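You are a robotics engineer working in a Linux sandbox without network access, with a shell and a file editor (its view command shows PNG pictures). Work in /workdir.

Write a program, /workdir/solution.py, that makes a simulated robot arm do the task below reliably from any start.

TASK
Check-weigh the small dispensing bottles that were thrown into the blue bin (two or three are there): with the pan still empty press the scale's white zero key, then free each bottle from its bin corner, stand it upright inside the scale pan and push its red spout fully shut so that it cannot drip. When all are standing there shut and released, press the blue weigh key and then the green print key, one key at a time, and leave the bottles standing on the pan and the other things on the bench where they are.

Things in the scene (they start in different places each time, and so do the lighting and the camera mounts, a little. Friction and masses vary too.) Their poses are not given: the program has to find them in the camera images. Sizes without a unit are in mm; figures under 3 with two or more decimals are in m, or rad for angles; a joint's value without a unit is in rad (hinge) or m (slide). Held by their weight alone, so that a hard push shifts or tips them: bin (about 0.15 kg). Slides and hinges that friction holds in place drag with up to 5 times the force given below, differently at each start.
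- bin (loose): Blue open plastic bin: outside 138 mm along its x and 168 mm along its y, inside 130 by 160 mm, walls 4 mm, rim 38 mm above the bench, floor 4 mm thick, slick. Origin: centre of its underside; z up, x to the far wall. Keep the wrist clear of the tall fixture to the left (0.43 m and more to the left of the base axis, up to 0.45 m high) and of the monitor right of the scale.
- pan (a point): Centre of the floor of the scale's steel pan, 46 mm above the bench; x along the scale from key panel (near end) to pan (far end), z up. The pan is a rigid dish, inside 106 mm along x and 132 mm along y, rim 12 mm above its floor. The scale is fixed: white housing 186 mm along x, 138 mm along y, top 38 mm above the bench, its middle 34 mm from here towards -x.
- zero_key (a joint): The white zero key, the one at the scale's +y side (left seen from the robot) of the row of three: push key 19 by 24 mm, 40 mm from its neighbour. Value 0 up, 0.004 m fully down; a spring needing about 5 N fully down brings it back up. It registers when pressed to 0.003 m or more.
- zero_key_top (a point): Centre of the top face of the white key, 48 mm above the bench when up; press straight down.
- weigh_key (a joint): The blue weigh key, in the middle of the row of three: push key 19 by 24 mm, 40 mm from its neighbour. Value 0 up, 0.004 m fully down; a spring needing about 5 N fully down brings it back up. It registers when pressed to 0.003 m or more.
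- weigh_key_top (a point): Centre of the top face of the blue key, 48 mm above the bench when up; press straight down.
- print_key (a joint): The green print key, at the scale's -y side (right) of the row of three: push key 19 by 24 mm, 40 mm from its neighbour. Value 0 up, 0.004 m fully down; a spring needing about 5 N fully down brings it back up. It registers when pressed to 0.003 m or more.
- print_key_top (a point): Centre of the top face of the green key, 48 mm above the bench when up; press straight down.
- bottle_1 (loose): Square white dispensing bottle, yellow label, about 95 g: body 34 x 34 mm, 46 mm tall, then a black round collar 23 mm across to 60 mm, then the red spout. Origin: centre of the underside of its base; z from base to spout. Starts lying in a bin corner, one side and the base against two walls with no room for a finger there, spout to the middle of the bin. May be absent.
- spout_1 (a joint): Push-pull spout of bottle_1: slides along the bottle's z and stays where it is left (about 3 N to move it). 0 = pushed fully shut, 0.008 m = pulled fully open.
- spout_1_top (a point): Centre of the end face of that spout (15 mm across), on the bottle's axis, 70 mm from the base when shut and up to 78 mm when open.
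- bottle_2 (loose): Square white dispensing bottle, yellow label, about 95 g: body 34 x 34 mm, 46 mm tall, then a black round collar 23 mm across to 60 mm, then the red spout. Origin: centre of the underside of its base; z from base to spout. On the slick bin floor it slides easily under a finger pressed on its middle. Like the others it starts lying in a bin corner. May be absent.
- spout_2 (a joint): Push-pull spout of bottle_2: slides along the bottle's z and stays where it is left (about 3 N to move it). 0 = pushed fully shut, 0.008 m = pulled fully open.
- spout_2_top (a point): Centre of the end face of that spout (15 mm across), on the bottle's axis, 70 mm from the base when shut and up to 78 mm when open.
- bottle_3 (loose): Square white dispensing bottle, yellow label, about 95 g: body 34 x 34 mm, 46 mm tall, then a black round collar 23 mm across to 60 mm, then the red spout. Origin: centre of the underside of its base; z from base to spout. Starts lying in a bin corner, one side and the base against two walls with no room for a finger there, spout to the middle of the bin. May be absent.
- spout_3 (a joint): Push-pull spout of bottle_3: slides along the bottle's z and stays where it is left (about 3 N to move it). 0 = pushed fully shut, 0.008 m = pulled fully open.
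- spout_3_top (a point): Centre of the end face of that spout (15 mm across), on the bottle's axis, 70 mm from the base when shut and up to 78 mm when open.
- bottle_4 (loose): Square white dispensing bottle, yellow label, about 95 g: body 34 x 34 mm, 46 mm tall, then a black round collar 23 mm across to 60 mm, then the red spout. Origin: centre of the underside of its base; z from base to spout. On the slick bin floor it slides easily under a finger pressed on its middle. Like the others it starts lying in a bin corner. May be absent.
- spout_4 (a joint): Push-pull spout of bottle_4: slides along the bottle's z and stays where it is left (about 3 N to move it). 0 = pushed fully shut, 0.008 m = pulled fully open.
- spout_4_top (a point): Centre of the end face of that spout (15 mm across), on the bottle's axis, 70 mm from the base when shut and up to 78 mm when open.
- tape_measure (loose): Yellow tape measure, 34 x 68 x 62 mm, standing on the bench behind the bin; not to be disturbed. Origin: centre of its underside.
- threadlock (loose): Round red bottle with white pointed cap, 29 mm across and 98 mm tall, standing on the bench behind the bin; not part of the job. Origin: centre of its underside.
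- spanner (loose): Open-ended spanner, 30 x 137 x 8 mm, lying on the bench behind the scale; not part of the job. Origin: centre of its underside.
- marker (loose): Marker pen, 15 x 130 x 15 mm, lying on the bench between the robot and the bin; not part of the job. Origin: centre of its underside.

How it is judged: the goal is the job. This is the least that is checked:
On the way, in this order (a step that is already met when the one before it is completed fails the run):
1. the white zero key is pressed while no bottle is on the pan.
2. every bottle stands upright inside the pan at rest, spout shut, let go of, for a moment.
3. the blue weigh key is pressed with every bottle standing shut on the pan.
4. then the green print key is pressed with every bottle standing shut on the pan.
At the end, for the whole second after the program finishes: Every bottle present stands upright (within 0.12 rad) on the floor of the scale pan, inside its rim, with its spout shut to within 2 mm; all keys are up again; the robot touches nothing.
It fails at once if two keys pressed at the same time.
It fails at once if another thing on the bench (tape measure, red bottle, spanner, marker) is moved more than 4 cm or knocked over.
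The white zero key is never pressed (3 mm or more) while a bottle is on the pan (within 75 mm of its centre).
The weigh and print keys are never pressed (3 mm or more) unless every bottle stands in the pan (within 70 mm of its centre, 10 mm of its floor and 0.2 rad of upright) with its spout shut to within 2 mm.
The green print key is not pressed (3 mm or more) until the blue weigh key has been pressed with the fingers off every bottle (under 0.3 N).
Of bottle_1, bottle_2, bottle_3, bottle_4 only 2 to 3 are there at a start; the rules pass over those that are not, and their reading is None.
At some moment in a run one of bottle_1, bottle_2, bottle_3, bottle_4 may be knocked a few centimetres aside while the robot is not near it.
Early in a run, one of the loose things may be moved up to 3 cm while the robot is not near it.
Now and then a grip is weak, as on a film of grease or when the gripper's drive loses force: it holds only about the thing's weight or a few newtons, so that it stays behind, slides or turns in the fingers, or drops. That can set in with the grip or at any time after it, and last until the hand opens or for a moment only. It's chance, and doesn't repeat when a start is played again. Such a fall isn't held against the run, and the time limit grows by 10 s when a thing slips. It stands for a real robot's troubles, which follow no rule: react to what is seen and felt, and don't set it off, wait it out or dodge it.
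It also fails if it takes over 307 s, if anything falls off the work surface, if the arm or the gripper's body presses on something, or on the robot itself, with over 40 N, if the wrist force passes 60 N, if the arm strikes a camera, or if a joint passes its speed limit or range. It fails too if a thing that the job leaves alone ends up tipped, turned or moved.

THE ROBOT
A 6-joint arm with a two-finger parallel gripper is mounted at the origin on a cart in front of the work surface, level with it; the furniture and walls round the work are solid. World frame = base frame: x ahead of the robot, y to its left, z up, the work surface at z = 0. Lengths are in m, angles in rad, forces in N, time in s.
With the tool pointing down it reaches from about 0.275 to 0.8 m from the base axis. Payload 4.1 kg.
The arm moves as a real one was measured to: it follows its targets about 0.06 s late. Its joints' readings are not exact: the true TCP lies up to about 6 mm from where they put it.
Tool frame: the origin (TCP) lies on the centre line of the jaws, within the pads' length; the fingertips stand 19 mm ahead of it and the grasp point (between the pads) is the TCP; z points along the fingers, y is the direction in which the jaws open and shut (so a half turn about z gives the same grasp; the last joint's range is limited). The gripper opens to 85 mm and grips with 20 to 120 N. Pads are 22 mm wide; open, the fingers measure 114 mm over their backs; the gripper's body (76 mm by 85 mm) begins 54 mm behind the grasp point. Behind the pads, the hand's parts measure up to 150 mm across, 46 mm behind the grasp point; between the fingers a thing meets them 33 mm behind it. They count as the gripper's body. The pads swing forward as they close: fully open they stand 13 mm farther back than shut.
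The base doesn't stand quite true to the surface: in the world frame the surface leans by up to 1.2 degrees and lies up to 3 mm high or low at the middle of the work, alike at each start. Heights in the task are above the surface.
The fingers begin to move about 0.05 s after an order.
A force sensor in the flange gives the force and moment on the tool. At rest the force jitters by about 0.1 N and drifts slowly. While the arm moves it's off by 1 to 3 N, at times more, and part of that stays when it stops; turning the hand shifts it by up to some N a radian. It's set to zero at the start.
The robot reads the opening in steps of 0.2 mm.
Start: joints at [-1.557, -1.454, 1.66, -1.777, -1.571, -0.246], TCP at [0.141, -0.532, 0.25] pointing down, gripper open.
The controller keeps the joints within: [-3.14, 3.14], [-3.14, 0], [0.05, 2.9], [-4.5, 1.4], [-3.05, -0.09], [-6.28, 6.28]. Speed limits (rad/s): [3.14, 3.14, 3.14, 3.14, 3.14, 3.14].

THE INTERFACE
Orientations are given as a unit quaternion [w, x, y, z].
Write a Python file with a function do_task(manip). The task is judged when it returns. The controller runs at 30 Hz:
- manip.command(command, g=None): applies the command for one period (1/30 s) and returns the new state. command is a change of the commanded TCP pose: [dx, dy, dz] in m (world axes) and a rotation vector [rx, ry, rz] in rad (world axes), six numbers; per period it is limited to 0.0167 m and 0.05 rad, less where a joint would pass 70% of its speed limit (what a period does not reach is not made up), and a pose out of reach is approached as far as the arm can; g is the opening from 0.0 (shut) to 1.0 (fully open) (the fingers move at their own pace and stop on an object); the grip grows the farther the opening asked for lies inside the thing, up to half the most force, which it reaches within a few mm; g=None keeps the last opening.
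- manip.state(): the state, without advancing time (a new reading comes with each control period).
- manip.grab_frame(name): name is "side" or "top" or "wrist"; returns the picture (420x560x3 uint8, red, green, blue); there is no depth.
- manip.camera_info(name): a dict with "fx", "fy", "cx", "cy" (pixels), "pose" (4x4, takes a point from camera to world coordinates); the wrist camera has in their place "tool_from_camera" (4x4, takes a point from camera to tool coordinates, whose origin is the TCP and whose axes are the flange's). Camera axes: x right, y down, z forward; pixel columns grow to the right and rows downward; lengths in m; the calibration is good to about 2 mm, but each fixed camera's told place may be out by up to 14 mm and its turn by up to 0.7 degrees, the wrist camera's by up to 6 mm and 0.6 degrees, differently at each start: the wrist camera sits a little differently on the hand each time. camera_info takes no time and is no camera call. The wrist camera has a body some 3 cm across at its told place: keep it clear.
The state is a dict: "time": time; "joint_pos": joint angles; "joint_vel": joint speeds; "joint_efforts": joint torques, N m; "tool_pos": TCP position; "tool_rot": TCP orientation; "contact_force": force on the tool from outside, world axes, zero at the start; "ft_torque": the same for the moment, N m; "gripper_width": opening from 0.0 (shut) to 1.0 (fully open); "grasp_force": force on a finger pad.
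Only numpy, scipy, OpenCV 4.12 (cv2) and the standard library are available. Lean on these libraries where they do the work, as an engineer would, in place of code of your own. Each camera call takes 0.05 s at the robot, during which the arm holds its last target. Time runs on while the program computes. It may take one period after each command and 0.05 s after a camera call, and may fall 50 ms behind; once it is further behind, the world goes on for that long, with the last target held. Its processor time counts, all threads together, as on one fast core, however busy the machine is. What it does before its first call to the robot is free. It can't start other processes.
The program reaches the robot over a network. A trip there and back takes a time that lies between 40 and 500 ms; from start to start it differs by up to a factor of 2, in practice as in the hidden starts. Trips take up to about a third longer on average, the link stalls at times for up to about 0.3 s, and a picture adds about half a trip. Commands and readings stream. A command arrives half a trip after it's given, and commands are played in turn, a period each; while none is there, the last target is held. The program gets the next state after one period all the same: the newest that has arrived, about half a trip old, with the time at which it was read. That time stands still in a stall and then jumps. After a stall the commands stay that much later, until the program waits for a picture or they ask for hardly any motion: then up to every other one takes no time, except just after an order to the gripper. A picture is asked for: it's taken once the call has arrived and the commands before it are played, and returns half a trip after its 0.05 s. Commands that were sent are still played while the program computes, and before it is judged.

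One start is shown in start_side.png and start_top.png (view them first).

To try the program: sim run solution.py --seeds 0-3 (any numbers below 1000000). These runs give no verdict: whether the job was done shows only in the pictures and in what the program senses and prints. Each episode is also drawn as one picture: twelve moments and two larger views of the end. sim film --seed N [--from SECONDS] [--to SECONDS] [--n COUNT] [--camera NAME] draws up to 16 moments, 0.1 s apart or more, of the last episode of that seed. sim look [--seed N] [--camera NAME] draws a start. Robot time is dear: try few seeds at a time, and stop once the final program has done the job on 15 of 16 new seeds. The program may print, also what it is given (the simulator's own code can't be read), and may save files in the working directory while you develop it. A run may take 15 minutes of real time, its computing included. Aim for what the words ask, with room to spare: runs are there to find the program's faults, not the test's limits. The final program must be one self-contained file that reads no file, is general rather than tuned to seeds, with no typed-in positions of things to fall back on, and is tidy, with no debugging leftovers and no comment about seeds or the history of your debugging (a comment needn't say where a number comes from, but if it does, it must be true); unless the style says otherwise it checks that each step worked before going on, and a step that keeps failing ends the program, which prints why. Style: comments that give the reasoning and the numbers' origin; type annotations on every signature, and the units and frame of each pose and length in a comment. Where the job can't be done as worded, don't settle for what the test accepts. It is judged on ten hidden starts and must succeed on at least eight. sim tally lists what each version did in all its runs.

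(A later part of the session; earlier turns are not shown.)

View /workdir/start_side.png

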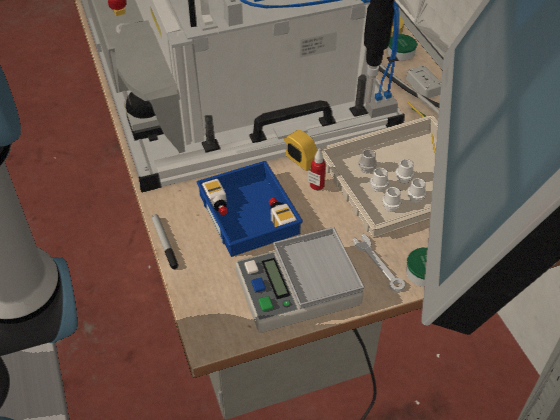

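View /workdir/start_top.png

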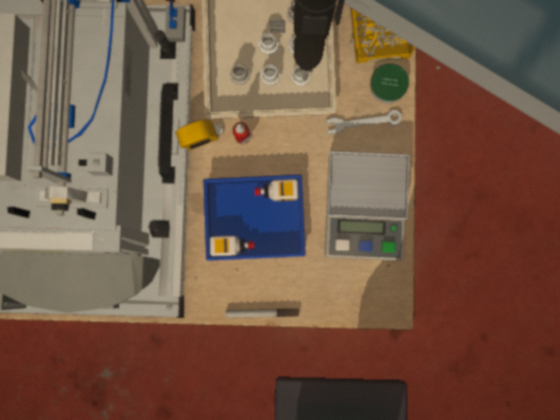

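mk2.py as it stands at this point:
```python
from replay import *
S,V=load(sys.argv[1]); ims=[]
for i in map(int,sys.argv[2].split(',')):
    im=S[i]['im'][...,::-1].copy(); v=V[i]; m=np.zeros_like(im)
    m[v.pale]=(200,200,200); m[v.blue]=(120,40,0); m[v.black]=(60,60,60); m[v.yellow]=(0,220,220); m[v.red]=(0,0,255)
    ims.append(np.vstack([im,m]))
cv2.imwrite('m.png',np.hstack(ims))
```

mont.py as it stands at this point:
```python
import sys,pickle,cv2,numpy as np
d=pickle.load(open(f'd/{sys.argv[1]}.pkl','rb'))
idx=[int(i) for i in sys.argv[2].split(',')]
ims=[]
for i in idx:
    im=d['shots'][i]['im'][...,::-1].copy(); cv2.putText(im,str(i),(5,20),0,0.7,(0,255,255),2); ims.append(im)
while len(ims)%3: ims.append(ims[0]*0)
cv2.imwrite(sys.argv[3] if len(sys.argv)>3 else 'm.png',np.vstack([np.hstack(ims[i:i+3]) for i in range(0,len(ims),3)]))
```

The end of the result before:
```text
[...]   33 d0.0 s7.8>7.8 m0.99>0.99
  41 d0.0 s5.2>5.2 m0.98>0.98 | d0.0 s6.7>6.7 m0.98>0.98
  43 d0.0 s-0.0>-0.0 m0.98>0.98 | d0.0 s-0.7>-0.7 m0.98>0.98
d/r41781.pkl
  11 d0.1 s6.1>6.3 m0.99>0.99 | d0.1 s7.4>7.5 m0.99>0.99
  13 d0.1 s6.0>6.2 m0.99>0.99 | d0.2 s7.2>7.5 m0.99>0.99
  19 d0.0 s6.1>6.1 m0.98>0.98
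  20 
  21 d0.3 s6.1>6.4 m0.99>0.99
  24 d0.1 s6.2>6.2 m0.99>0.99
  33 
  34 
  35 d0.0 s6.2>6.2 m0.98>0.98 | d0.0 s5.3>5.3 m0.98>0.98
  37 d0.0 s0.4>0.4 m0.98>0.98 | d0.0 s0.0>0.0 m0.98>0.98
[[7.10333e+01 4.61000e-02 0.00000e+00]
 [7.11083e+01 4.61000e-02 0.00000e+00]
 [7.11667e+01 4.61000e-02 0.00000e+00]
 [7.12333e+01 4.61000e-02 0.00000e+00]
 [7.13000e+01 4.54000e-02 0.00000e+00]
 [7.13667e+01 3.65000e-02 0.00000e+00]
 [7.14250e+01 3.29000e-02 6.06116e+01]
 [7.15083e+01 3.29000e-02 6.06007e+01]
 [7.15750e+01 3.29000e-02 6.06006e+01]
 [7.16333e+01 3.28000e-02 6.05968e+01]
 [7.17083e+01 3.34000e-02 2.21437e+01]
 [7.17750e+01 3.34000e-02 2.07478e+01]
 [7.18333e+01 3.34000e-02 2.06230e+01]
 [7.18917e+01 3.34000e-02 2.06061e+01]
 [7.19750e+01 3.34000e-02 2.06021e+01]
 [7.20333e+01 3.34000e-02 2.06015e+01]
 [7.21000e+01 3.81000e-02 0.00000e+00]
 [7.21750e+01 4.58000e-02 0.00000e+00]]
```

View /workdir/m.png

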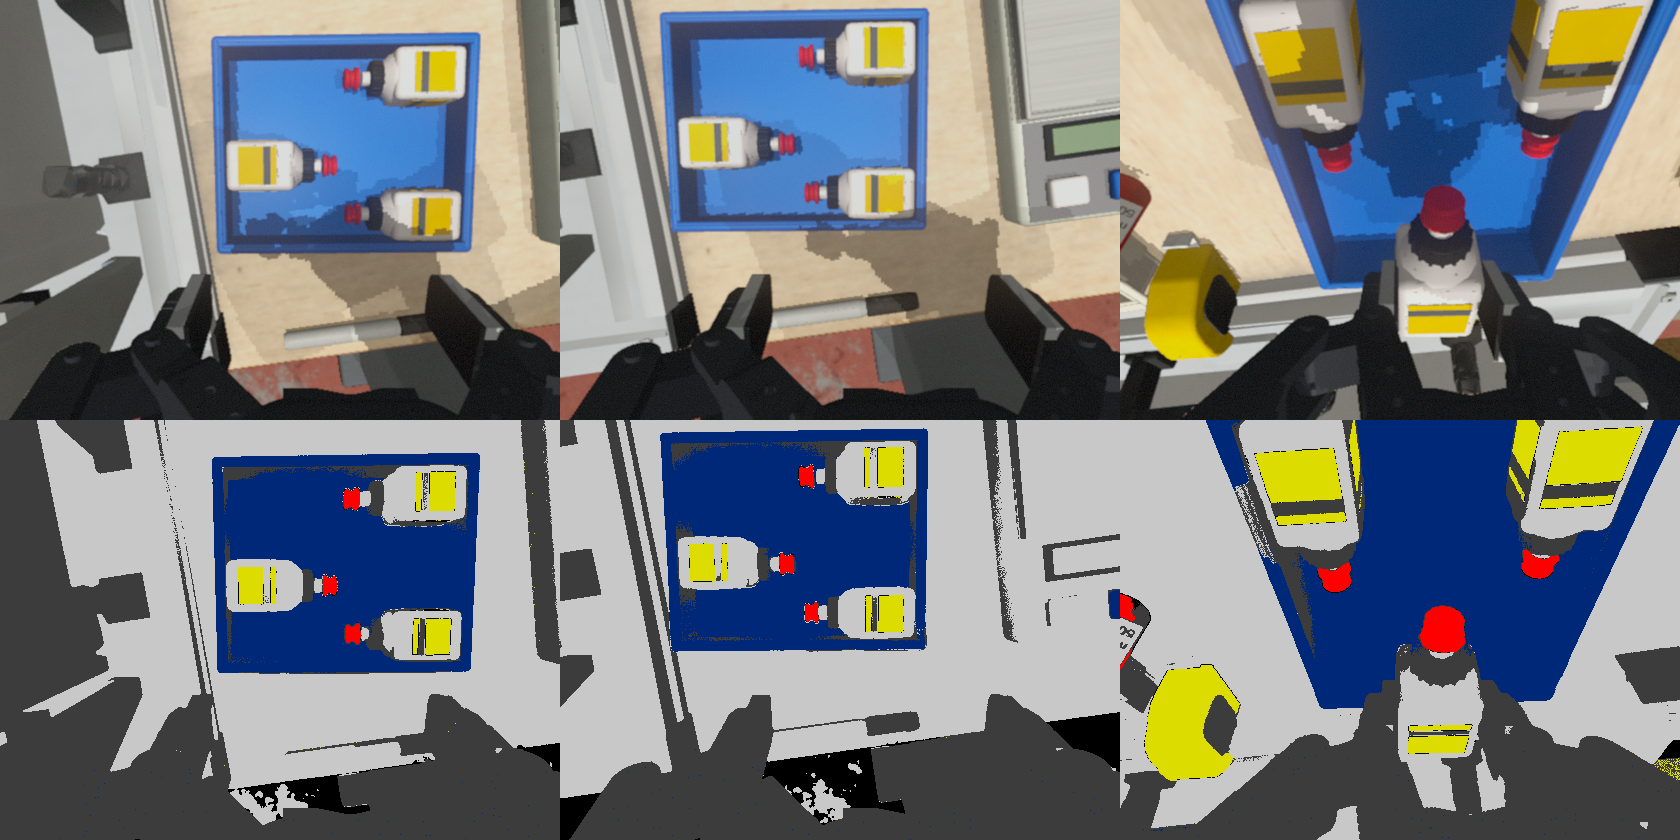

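```bash
cd /workdir && python mk2.py r41060 22,34,57; cp m.png m1.png; python mont.py r41060 0,1,11,16,17,18 m2.png
```

View /workdir/m1.png

View /workdir/m2.png

```text
Traceback (most recent call last):
  File "/workdir/mk2.py", line 5, in <module>
    m[v.pale]=(200,200,200); m[v.blue]=(120,40,0); m[v.black]=(60,60,60); m[v.yellow]=(0,220,220); m[v.red]=(0,0,255)
      ^^^^^^
AttributeError: 'NoneType' object has no attribute 'pale'
```

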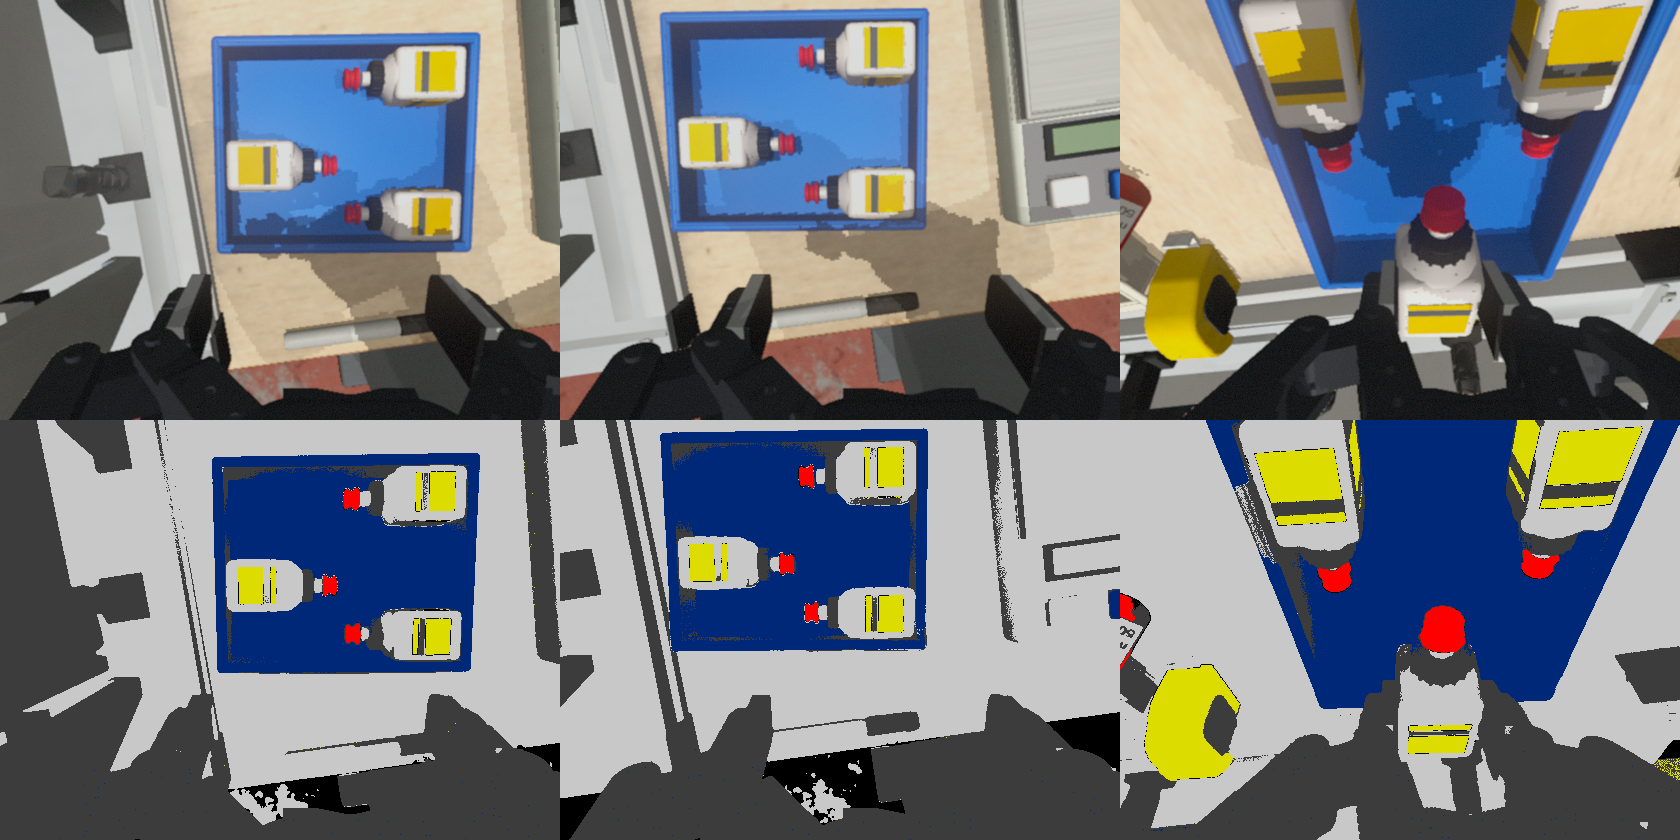

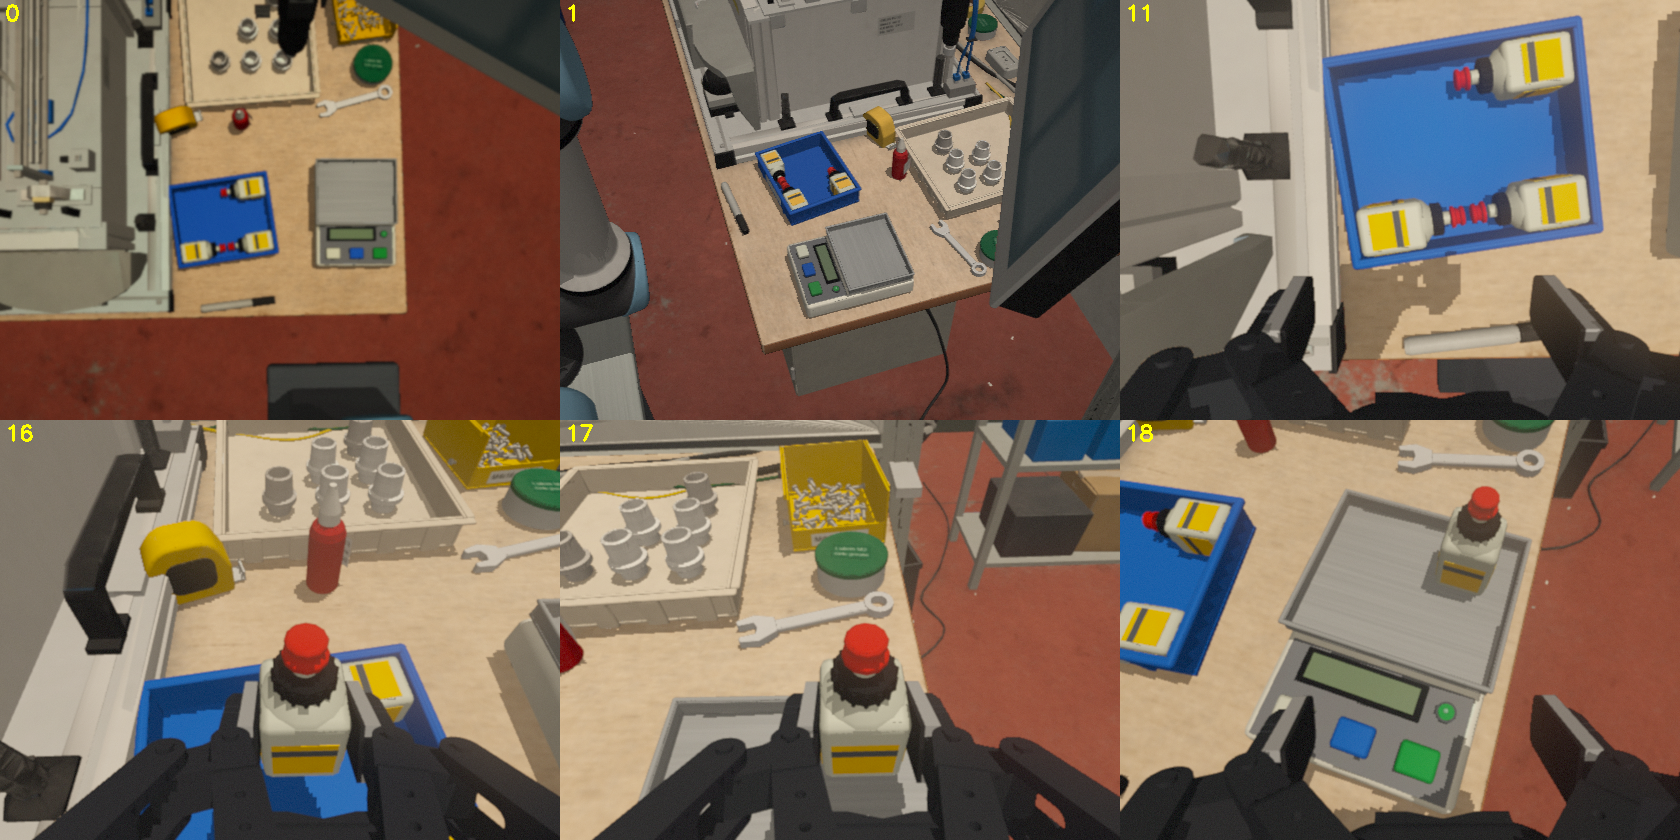

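```bash
cd /workdir && cat > gl.py <<'E'
import pickle,glob,sys,numpy as np,vis,cv2
from scipy.spatial.transform import Rotation
np.set_printoptions(precision=1,suppress=True)
def haze(im,k,sig=45):
    L=(im/255.)**2.2; B=cv2.resize(cv2.GaussianBlur(cv2.resize(L,None,fx=.25,fy=.25,interpolation=cv2.INTER_AREA),(0,0),sig/4),(560,420))
    return np.uint8(np.clip(255*((1-k)*L+k*B)**(1/2.2),0,255))
def mk(sh,k,M=vis):
    tool=M.Pose(Rotation.from_quat(sh['s']['tool_rot'],scalar_first=True).as_matrix(),np.array(sh['s']['tool_pos']))
    return M.View(haze(sh['im'],k),sh['info'],tool@M.Pose(*sh['mount']),tool)
if __name__=='__main__':
  for f in sorted(glob.glob('d/r*.pkl')):
    S=pickle.load(open(f,'rb'))['shots']
    v=mk(S[11],0); lab=cv2.erode(v.yellow.astype(np.uint8),np.ones((7,7)))>0
    print(f,'label blue',[int(np.median(haze(S[11]['im'],k)[lab][:,2])) for k in (0,.02,.04,.08)],end='  ')
    P=[(a,b) for a,b in zip(S[10:],S[11:]) if a['name']==b['name']=='wrist' and b['im'].shape[0]>9 and min(a['s']['gripper_width'],b['s']['gripper_width'])>0.95 and b['s']['time']-a['s']['time']<1.6]
    def run(k): return [vis.BottleFinder([mk(a,k),mk(b,k)]).find_all(0.002,vis.level_pose([0.55,0.12,0],0),(0.12,0.25)) for a,b in P]
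    base=run(0); print(sum(map(len,base)),end=': ')
    for k in (.02,.04,.08):
        R=run(k); e=np.array([min([np.linalg.norm(x.middle-y.middle) for y in r]+[1]) for bb,r in zip(base,R) for x in bb])
        print(f"k={k} miss {(e>.004).sum()} e{1e3*e[e<.004].max():.1f}",end=' | ')
    print(flush=True)
E
python gl.py
```

```text
d/r39104.pkl label blue [0, 26, 36, 50]  30: k=0.02 miss 0 e1.8 | k=0.04 miss 0 e3.5 | k=0.08 miss 0 e1.7 | 
d/r39520.pkl label blue [0, 25, 34, 47]  27: k=0.02 miss 0 e1.1 | k=0.04 miss 0 e1.1 | k=0.08 miss 0 e1.2 | 
d/r39833.pkl label blue [7, 27, 37, 51]  40: k=0.02 miss 0 e0.6 | k=0.04 miss 0 e0.7 | k=0.08 miss 0 e1.1 | 
d/r40341.pkl label blue [0, 23, 32, 44]  29: k=0.02 miss 0 e2.5 | k=0.04 miss 0 e2.7 | k=0.08 miss 0 e3.6 | 
d/r41060.pkl label blue [0, 24, 33, 45]  26: k=0.02 miss 0 e1.8 | k=0.04 miss 0 e1.6 | k=0.08 miss 0 e1.5 | 
d/r41451.pkl label blue [0, 26, 36, 49]  19: k=0.02 miss 0 e1.1 | k=0.04 miss 0 e0.7 | k=0.08 miss 0 e1.0 | 
d/r41781.pkl label blue [0, 24, 33, 45]  11: k=0.02 miss 0 e0.5 | k=0.04 miss 0 e0.6 | k=0.08 miss 0 e0.9 |
```

```bash
cd /workdir && sim run solution.py --seeds 103-107
```

```text
seed 103: ran (233.67 s, 2.17 s of it while the program computed)
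  peaks (forces smoothed over 0.04 s; joint_speed as a share of its limit): {'wrist_N': 24.45, 'joint_speed': 0.49}
  printed:
      17.6 s  zero key pressed
      20.0 s  3 bottles in the bin
      20.0 s  sliding a bottle by 35 mm
      30.1 s  gripping a bottle with the hand tilted -30 degrees
      45.5 s  bottle set down in the pan
      51.4 s  a bottle on the pan seems to have moved
      54.5 s  sliding a bottle by 32 mm
      63.3 s  gripping a bottle with the hand tilted -25 degrees
      70.8 s  setback: no sound grip on the body
      78.7 s  gripping a bottle with the hand tilted -25 degrees
      93.3 s  bottle set down in the pan
      99.3 s  sliding a bottle by 35 mm
     108.6 s  gripping a bottle with the hand tilted -25 degrees
     123.5 s  bottle set down in the pan
     131.7 s  spout pushed shut
     135.1 s  spout pushed shut
     139.5 s  spout pushed shut
     144.5 s  a spout still looks open
     148.1 s  spout pushed shut
     150.6 s  spout pushed shut
     155.0 s  a spout still looks open
     158.7 s  spout pushed shut
     161.3 s  spout pushed shut
     166.2 s  a spout still looks open
     169.8 s  spout pushed shut
     172.8 s  spout pushed shut
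     177.1 s  a spout still looks open
     180.8 s  spout pushed shut
     183.4 s  spout pushed shut
     188.3 s  a spout still looks open
     192.1 s  spout pushed shut
     194.6 s  spout pushed shut
     199.2 s  a spout still looks open
     202.7 s  spout pushed shut
     205.2 s  spout pushed shut
     210.1 s  a spout still looks open
     214.0 s  spout pushed shut
     216.5 s  spout pushed shut
     220.9 s  a spout still looks open
     224.6 s  spout pushed shut
     227.2 s  spout pushed shut
    stopped: too many setbacks
seed 104: ran (146.65 s, 1.18 s of it while the program computed)
  peaks (forces smoothed over 0.04 s; joint_speed as a share of its limit): {'wrist_N': 21.73, 'joint_speed': 0.48}
  printed:
      17.6 s  zero key pressed
      19.9 s  3 bottles in the bin
      19.9 s  sliding a bottle by 35 mm
      29.4 s  gripping a bottle with the hand tilted -25 degrees
      45.4 s  bottle set down in the pan
      51.4 s  sliding a bottle by 53 mm
      64.8 s  gripping a bottle with the hand tilted -30 degrees
      80.8 s  bottle set down in the pan
      87.0 s  sliding a bottle by 30 mm
     101.8 s  gripping a bottle with the hand tilted -30 degrees
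     118.2 s  bottle set down in the pan
     125.9 s  spout pushed shut
     129.3 s  spout pushed shut
     133.6 s  spout pushed shut
     137.1 s  3 bottles stand in the pan; spouts seen open by at most 0.2 mm
     141.3 s  weigh key pressed
     144.6 s  print key pressed
     145.3 s  done
seed 105: ran (128.11 s, 0.96 s of it while the program computed)
  peaks (forces smoothed over 0.04 s; joint_speed as a share of its limit): {'wrist_N': 22.88, 'joint_speed': 0.48}
  printed:
      18.0 s  zero key pressed
      20.4 s  2 bottles in the bin
      20.4 s  sliding a bottle by 30 mm
      35.3 s  sliding a bottle by 45 mm
      47.3 s  gripping a bottle with the hand tilted -30 degrees
      63.1 s  bottle set down in the pan
      69.1 s  sliding a bottle by 35 mm
      84.2 s  gripping a bottle with the hand tilted -30 degrees
     103.8 s  bottle set down in the pan
     112.2 s  spout pushed shut
     115.5 s  spout pushed shut
     119.2 s  2 bottles stand in the pan; spouts seen open by at most 0.3 mm
     123.1 s  weigh key pressed
     126.1 s  print key pressed
     126.7 s  done
seed 106: ran (129.52 s, 0.73 s of it while the program computed)
  peaks (forces smoothed over 0.04 s; joint_speed as a share of its limit): {'wrist_N': 21.21, 'joint_speed': 0.51}
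  printed:
      17.5 s  zero key pressed
      19.9 s  2 bottles in the bin
      19.9 s  sliding a bottle by 61 mm
      30.0 s  gripping a bottle with the hand tilted -30 degrees
      46.3 s  bottle set down in the pan
      51.7 s  a bottle on the pan seems to have moved
      54.7 s  sliding a bottle by 30 mm
      64.3 s  gripping a bottle with the hand tilted -30 degrees
      81.8 s  setback: the bottle slipped in the fingers and was put back
      88.8 s  gripping a bottle with the hand tilted -30 degrees
     104.2 s  bottle set down in the pan
     112.2 s  spout pushed shut
     116.1 s  spout pushed shut
     120.6 s  2 bottles stand in the pan; spouts seen open by at most 0.5 mm
     124.5 s  weigh key pressed
     127.3 s  print key pressed
     128.1 s  done
seed 107: stopped at 104.72 s: the arm or the gripper's body pressed on something with over 40 N (arm wrist2 on fixture_c8) (104.72 s, 0.89 s of it while the program computed)
  peaks (forces smoothed over 0.04 s; joint_speed as a share of its limit): {'wrist_N': 22.4, 'joint_speed': 0.47}
  printed:
      16.9 s  zero key pressed
      19.2 s  3 bottles in the bin
      19.2 s  sliding a bottle by 30 mm
      28.2 s  gripping a bottle with the hand tilted -30 degrees
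      44.8 s  bottle set down in the pan
      50.4 s  sliding a bottle by 30 mm
      59.8 s  a bottle on the pan seems to have moved
      62.7 s  gripping a bottle with the hand tilted -25 degrees
      77.5 s  bottle set down in the pan
      83.4 s  sliding a bottle by 35 mm
      92.5 s  gripping a bottle with the hand tilted -30 degrees
seed 103 drawn, picture: /workdir/pics/film_32_103.png
seed 104 drawn, picture: /workdir/pics/film_32_104.png
seed 105 drawn, picture: /workdir/pics/film_32_105.png
seed 106 drawn, picture: /workdir/pics/film_32_106.png
seed 107 drawn, picture: /workdir/pics/film_32_107.png
5 run
```

View /workdir/pics/film_32_103.png

View /workdir/pics/film_32_107.png

```bash
cd /workdir && sim film --seed 107 --from 93 --to 104.7 --n 12 --camera side; sim film --seed 107 --from 99 --to 104.7 --n 8 --camera top; sim film --seed 103 --from 139 --to 150 --n 12 --camera wrist; cat t3.py
```

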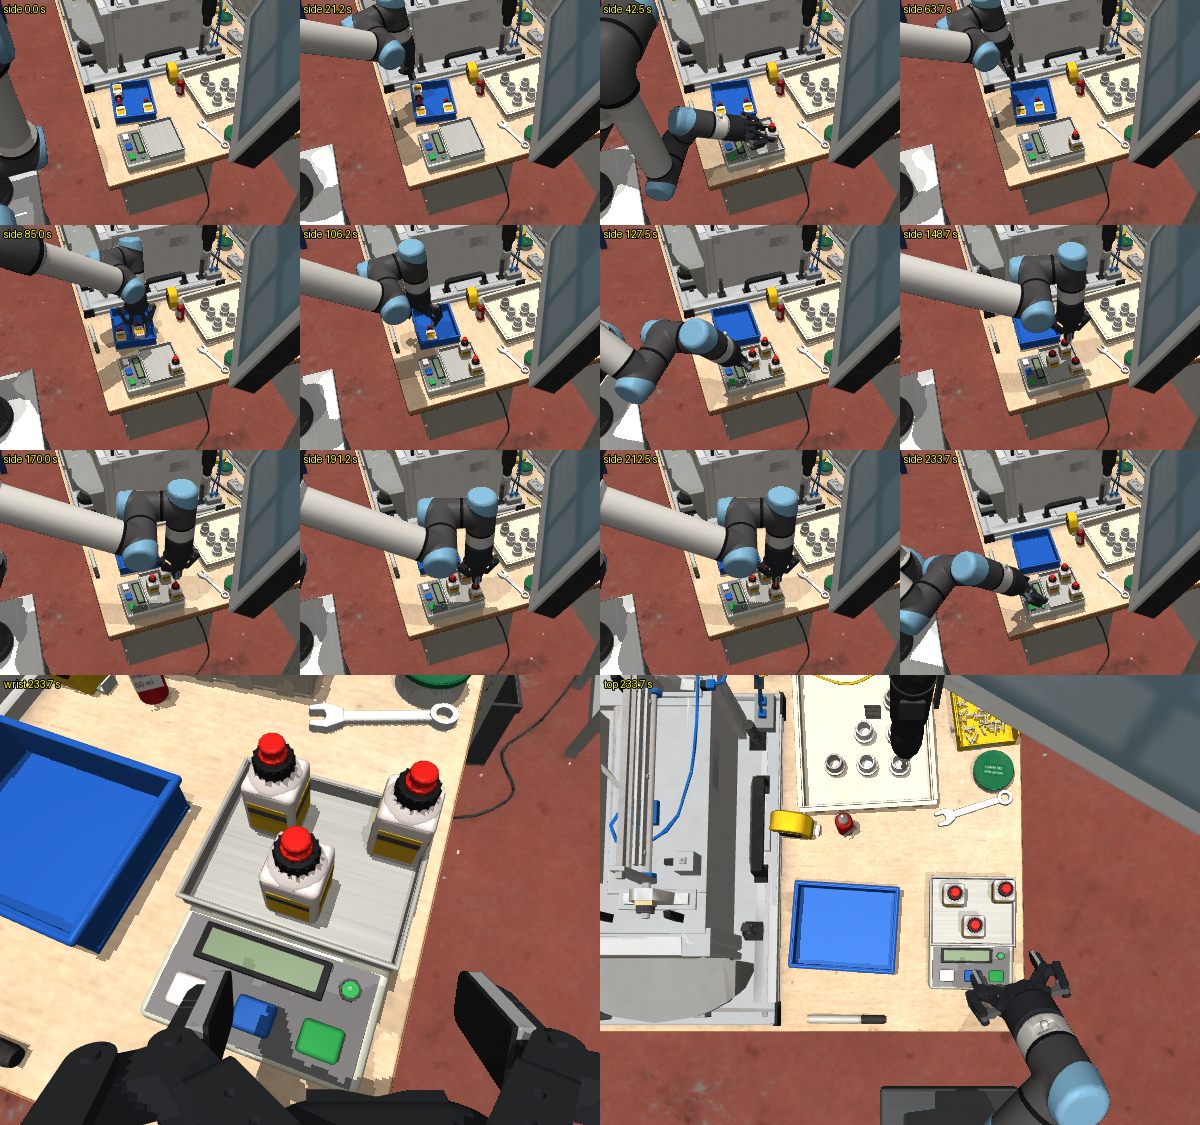

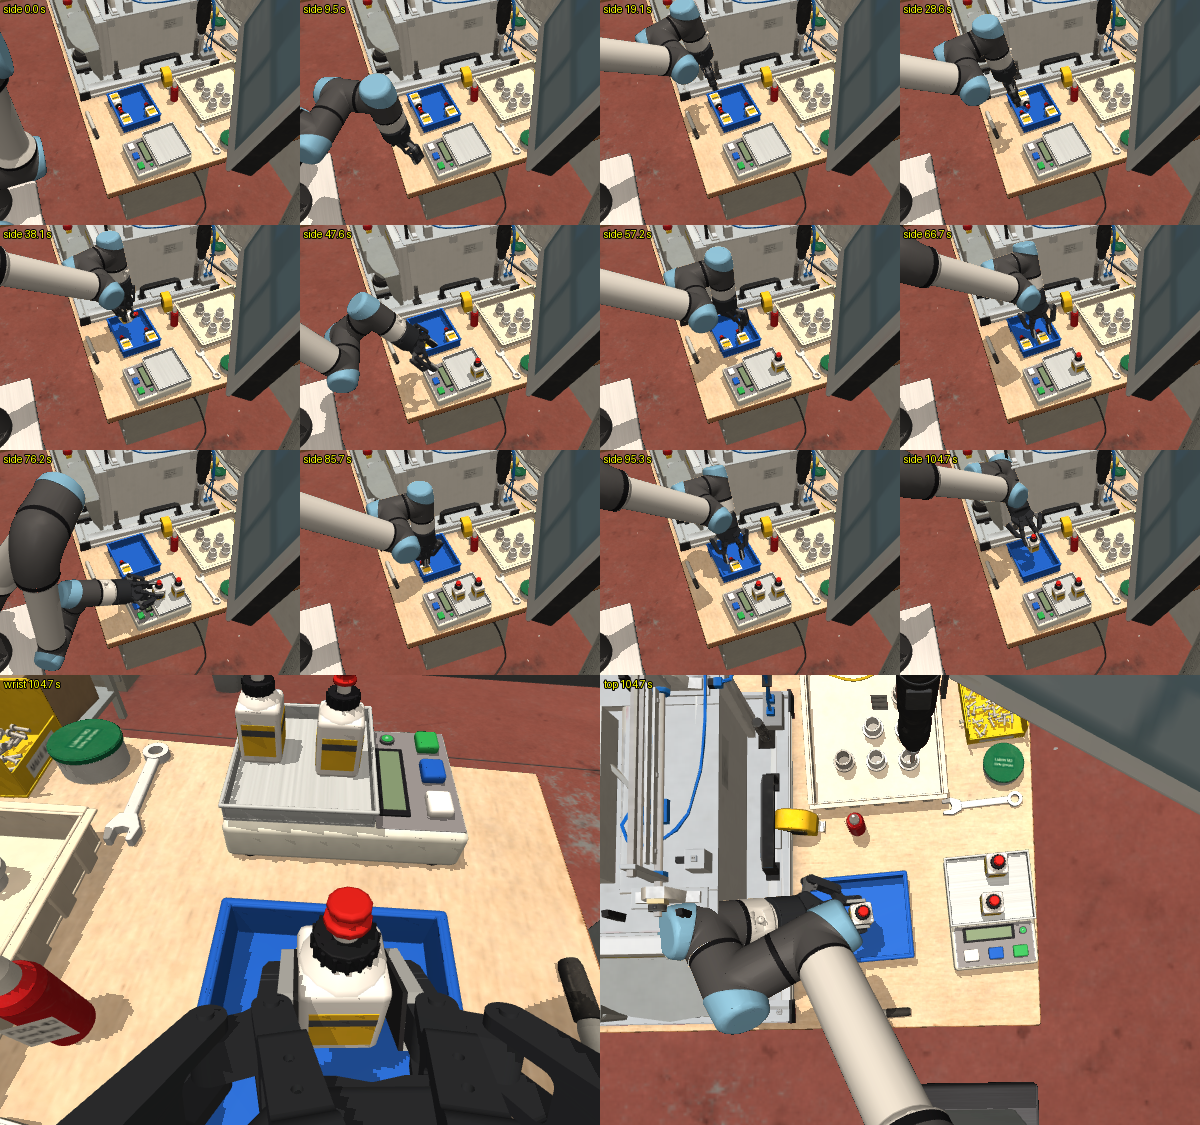

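```text
picture: /workdir/pics/part_3_107.png
picture: /workdir/pics/part_4_107.png
picture: /workdir/pics/part_5_103.png
# offline dry run of the planner with a fake world + UR5e IK
from vis import *
import vis,time,sys
np.set_printoptions(precision=2,suppress=True)
DH=[(0,.1625,np.pi/2),(-.425,0,0),(-.3922,0,0),(0,.1333,np.pi/2),(0,.0997,-np.pi/2),(0,.254,0)]
def fk(q):
    T=np.diag([-1.,-1,1,1]); out=[]
    for (a,d,al),t in zip(DH,q):
        c,s,ca,sa=np.cos(t),np.sin(t),np.cos(al),np.sin(al)
        T=T@np.array([[c,-s*ca,s*sa,a*c],[s,c*ca,-c*sa,a*s],[0,sa,ca,d],[0,0,0,1]]); out.append(T)
    return out
q0=np.array([-1.5571,-1.4535,1.66,-1.7773,-1.5708,-0.2461]); T0=fk(q0)[-1]; RF=T0[:3,:3].T@Rotation.from_quat([0,.7928,-.6095,0],scalar_first=True).as_matrix()
def ik(h,q):
    P=h.pose
    for _ in range(8):
        F=fk(q); T=F[-1]; e=np.r_[P.pos-T[:3,3],Rotation.from_matrix(P.rot@(T[:3,:3]@RF).T).as_rotvec()]
        if np.abs(e).max()<1e-4: break
        G=[np.eye(4)]+F[:-1]; J=np.array([np.r_[np.cross(g[:3,2],T[:3,3]-g[:3,3]),g[:3,2]] for g in G]).T
        q=q+np.linalg.solve(J,e)
    return q
def seg(a,b): return a+np.linspace(0,1,10)[:,None]*(b-a)
def selfgap(q):
    F=fk(q); n=F[1][:3,2]; p=[f[:3,3] for f in F]
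    A=[(seg(np.zeros(3),np.array([0,0,.18])),.07),(seg(p[0]+.138*n,p[1]+.138*n),.056),(seg(p[0],p[0]+.138*n),.06)]
    z5=F[3][:3,2]; z6=F[4][:3,2]
    B=[(seg(p[2],p[3]),.04),(seg(p[3]-.025*z5,p[4]),.04),(seg(p[4]-.025*z6,p[4]+.2*z6),.04)]
    return min(np.linalg.norm(a[:,None]-b,axis=2).min()-ra-rb for a,ra in A for b,rb in B), min(b[:,2].min()-r for b,r in B[:2])
def lying(fr,x,y,z,hd): return Bottle(fr@Pose(Rotation.from_euler('ZY',[hd,np.pi/2]).as_matrix(),np.array([x,y,z])),0.005,1)
class FArm(Arm):
    def __init__(s): s.q=q0; s.target=HandPose(T0[:3,3],-1.31); s.opening=.085; s.state=dict(time=0.,grasp_force=60); s.Q=[]; s.G=[]; s.k=0; s.w=.085
    tool=property(lambda s:s.target.pose); width=property(lambda s:s.w)
    def step(s,t):
        s.target=t; s.state['time']+=PERIOD; s.k+=1; s.w=s.opening if s.opening>0 else s.w
        if s.k%5==0: s.q=ik(t,s.q); s.Q.append(s.q); s.G.append(selfgap(s.q)+(s.where,))
    def settle(s): s.state['time']+=.3
    def set_fingers(s,o): s.opening=o; s.w=o or .033
    def press(s,force,lowest,limit):
        s.state['time']+=2
        if force==8: s.move(s.target.at_height(lowest)); return None
        s.move(s.target.at_height(lowest+.004)); return lowest+.004
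    def drag(s,sh,force): s.move(s.target.moved(sh))
class FJob(Job):
    def __init__(s,scene):
        s.scene=scene; s.arm=FArm(); s.held=None; s.side_error=None; s.count=len(scene.bottles); s.acts=[]
        s.mount=Pose(np.array([[0,-.9575,-.2885],[1,0,0],[0,-.2885,.9575]]),np.array([.0728,-.0155,-.1223])); s.info=dict(wrist=dict(fx=366,fy=366,cx=276,cy=205)); s.arm.where='cal'
    def say(s,t): s.acts.append(t.replace('gripping a bottle with the hand tilted','G').replace('sliding a bottle by','S').replace('bottle set down in the pan','P').replace(' degrees','').replace(' mm','').replace('spout pushed shut','.').replace(' key pressed',''))
    def picture(s,n='wrist'): return None
    def locate(s):
        for sp in CALIBRATION_VIEWS: s.arm.move(s.aim(s.scene.pan.apply([-.105,-.02,0]),*sp))
    def record(s,*a): return 0
    def look_in_hand(s): return Hold.FIRM
    def survey_pan(s): s.arm.where='span'; super().survey_pan(); s.arm.where='act'
    def survey_bin(s): s.arm.where='sbin'; vis.fit_bin=lambda v,z:s.scene.bin; super().survey_bin(); s.arm.where='act'
    def slide(s,sl):
        s.scene.bottles[s.scene.bottles.index(sl.bottle)]=Bottle(sl.bottle.pose.moved(sl.shift),.005,1); s.say('S %.0f'%(1e3*np.linalg.norm(sl.shift))); s.poke(sl.touch,4,.004,16); s.arm.drag(sl.shift,8); s.arm.rise(.02); s.survey_bin()
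class FF:
    def __init__(s,v): pass
    def refine(s,p,trust): return Bottle(p,0,1)
    def find_all(s,*a): return []
vis.BottleFinder=FF
def make(rng,mode):
    B=level_pose([rng.uniform(.47,.56),rng.uniform(.2,.243),.001],rng.uniform(-.17,.17)); P=level_pose([rng.uniform(.535,.62),rng.uniform(0,.025),.0484],rng.uniform(-.09,.09))
    cs=[(sx,sy) for sx in(-1,1) for sy in(-1,1)]; S=Scene(P,B,[],Boxes.spanning((.66,.73,.26,.32,0,.067),(.675,.71,.2,.24,0,.103)))
    def ok(b): return b.boxes.at(level_pose(UP*.001,0)).gap((BIN_WALLS.at(B)+PAN_WALLS.at(P)+FIXTURE) if not S.bottles else sum((o.boxes for o in S.bottles),BIN_WALLS.at(B)+PAN_WALLS.at(P)))[0]>0
    def add(f):
        for _ in range(300):
            b=f()
            if ok(b): S.bottles.append(b); return
    corner=lambda sx,sy: lying(B,sx*.047+rng.normal(0,.0006),sy*.078+rng.normal(0,.0006),.021+rng.normal(0,.001),-sy*np.pi/2+rng.normal(0,.01))
    idx=rng.permutation(4)
    stand=lambda x,y,yaw=0: Bottle(P@level_pose([x,y,0],yaw),.005,1)
    if mode==0: S.bottles+=[corner(*cs[i]) for i in idx[:3]]
    if mode==1:
        S.bottles+=[corner(*cs[i]) for i in idx[:2]]; add(lambda:lying(B,rng.uniform(-.05,.05),rng.uniform(-.07,.07),.021,rng.uniform(-np.pi,np.pi)))
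    if mode==2:
        S.bottles+=[corner(*cs[idx[0]]),stand(*SLOTS[0])]; add(lambda:stand(rng.uniform(-.03,.03),rng.uniform(-.045,.045),rng.normal(0,.3)))
    if mode==3:
        S.bottles+=[stand(*SLOTS[0])]+[stand(*SLOTS[1])]*int(rng.random()<.5); add(lambda:lying(P,rng.uniform(-.05,.05),rng.uniform(-.06,.06),.017,rng.uniform(-np.pi,np.pi)))
        S.bottles=[b for b in S.bottles if b.lean<.1 or (np.abs(P.inverse().apply(b.pose.apply([0,0,.04]))[:2])<PAN_HALF).all()]
    return S
_r=Scene.route
def rr(s,a,b,c):
    try: r=_r(s,a,b,c)
    except Setback: print('  NOROUTE',a,b); raise
    return r
Scene.route=rr
if __name__=='__main__':
  for mode in map(int,sys.argv[1].split(',')):
    rng=np.random.default_rng(mode); Q=[]
    for k in range(int(sys.argv[2])):
        S=make(rng,mode); j=FJob(S); t0=time.process_time()
        try: j.run()
        except (GiveUp,Setback) as e: j.acts.append('FAIL '+str(e))
        g=min(j.arm.G); z=min(j.arm.G,key=lambda g:g[1]); Q+=j.arm.Q
        print(mode,k,S.bin.pos[:2],'%.3f'%S.pan.pos[0],'t=%.0f self %.3f %s low %.3f'%(j.arm.state['time'],g[0],g[2],z[1]),' '.join(j.acts[2:])[:230])
    print(np.min(Q,0),np.max(Q,0))
```

View /workdir/pics/part_4_107.png

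View /workdir/pics/part_5_103.png

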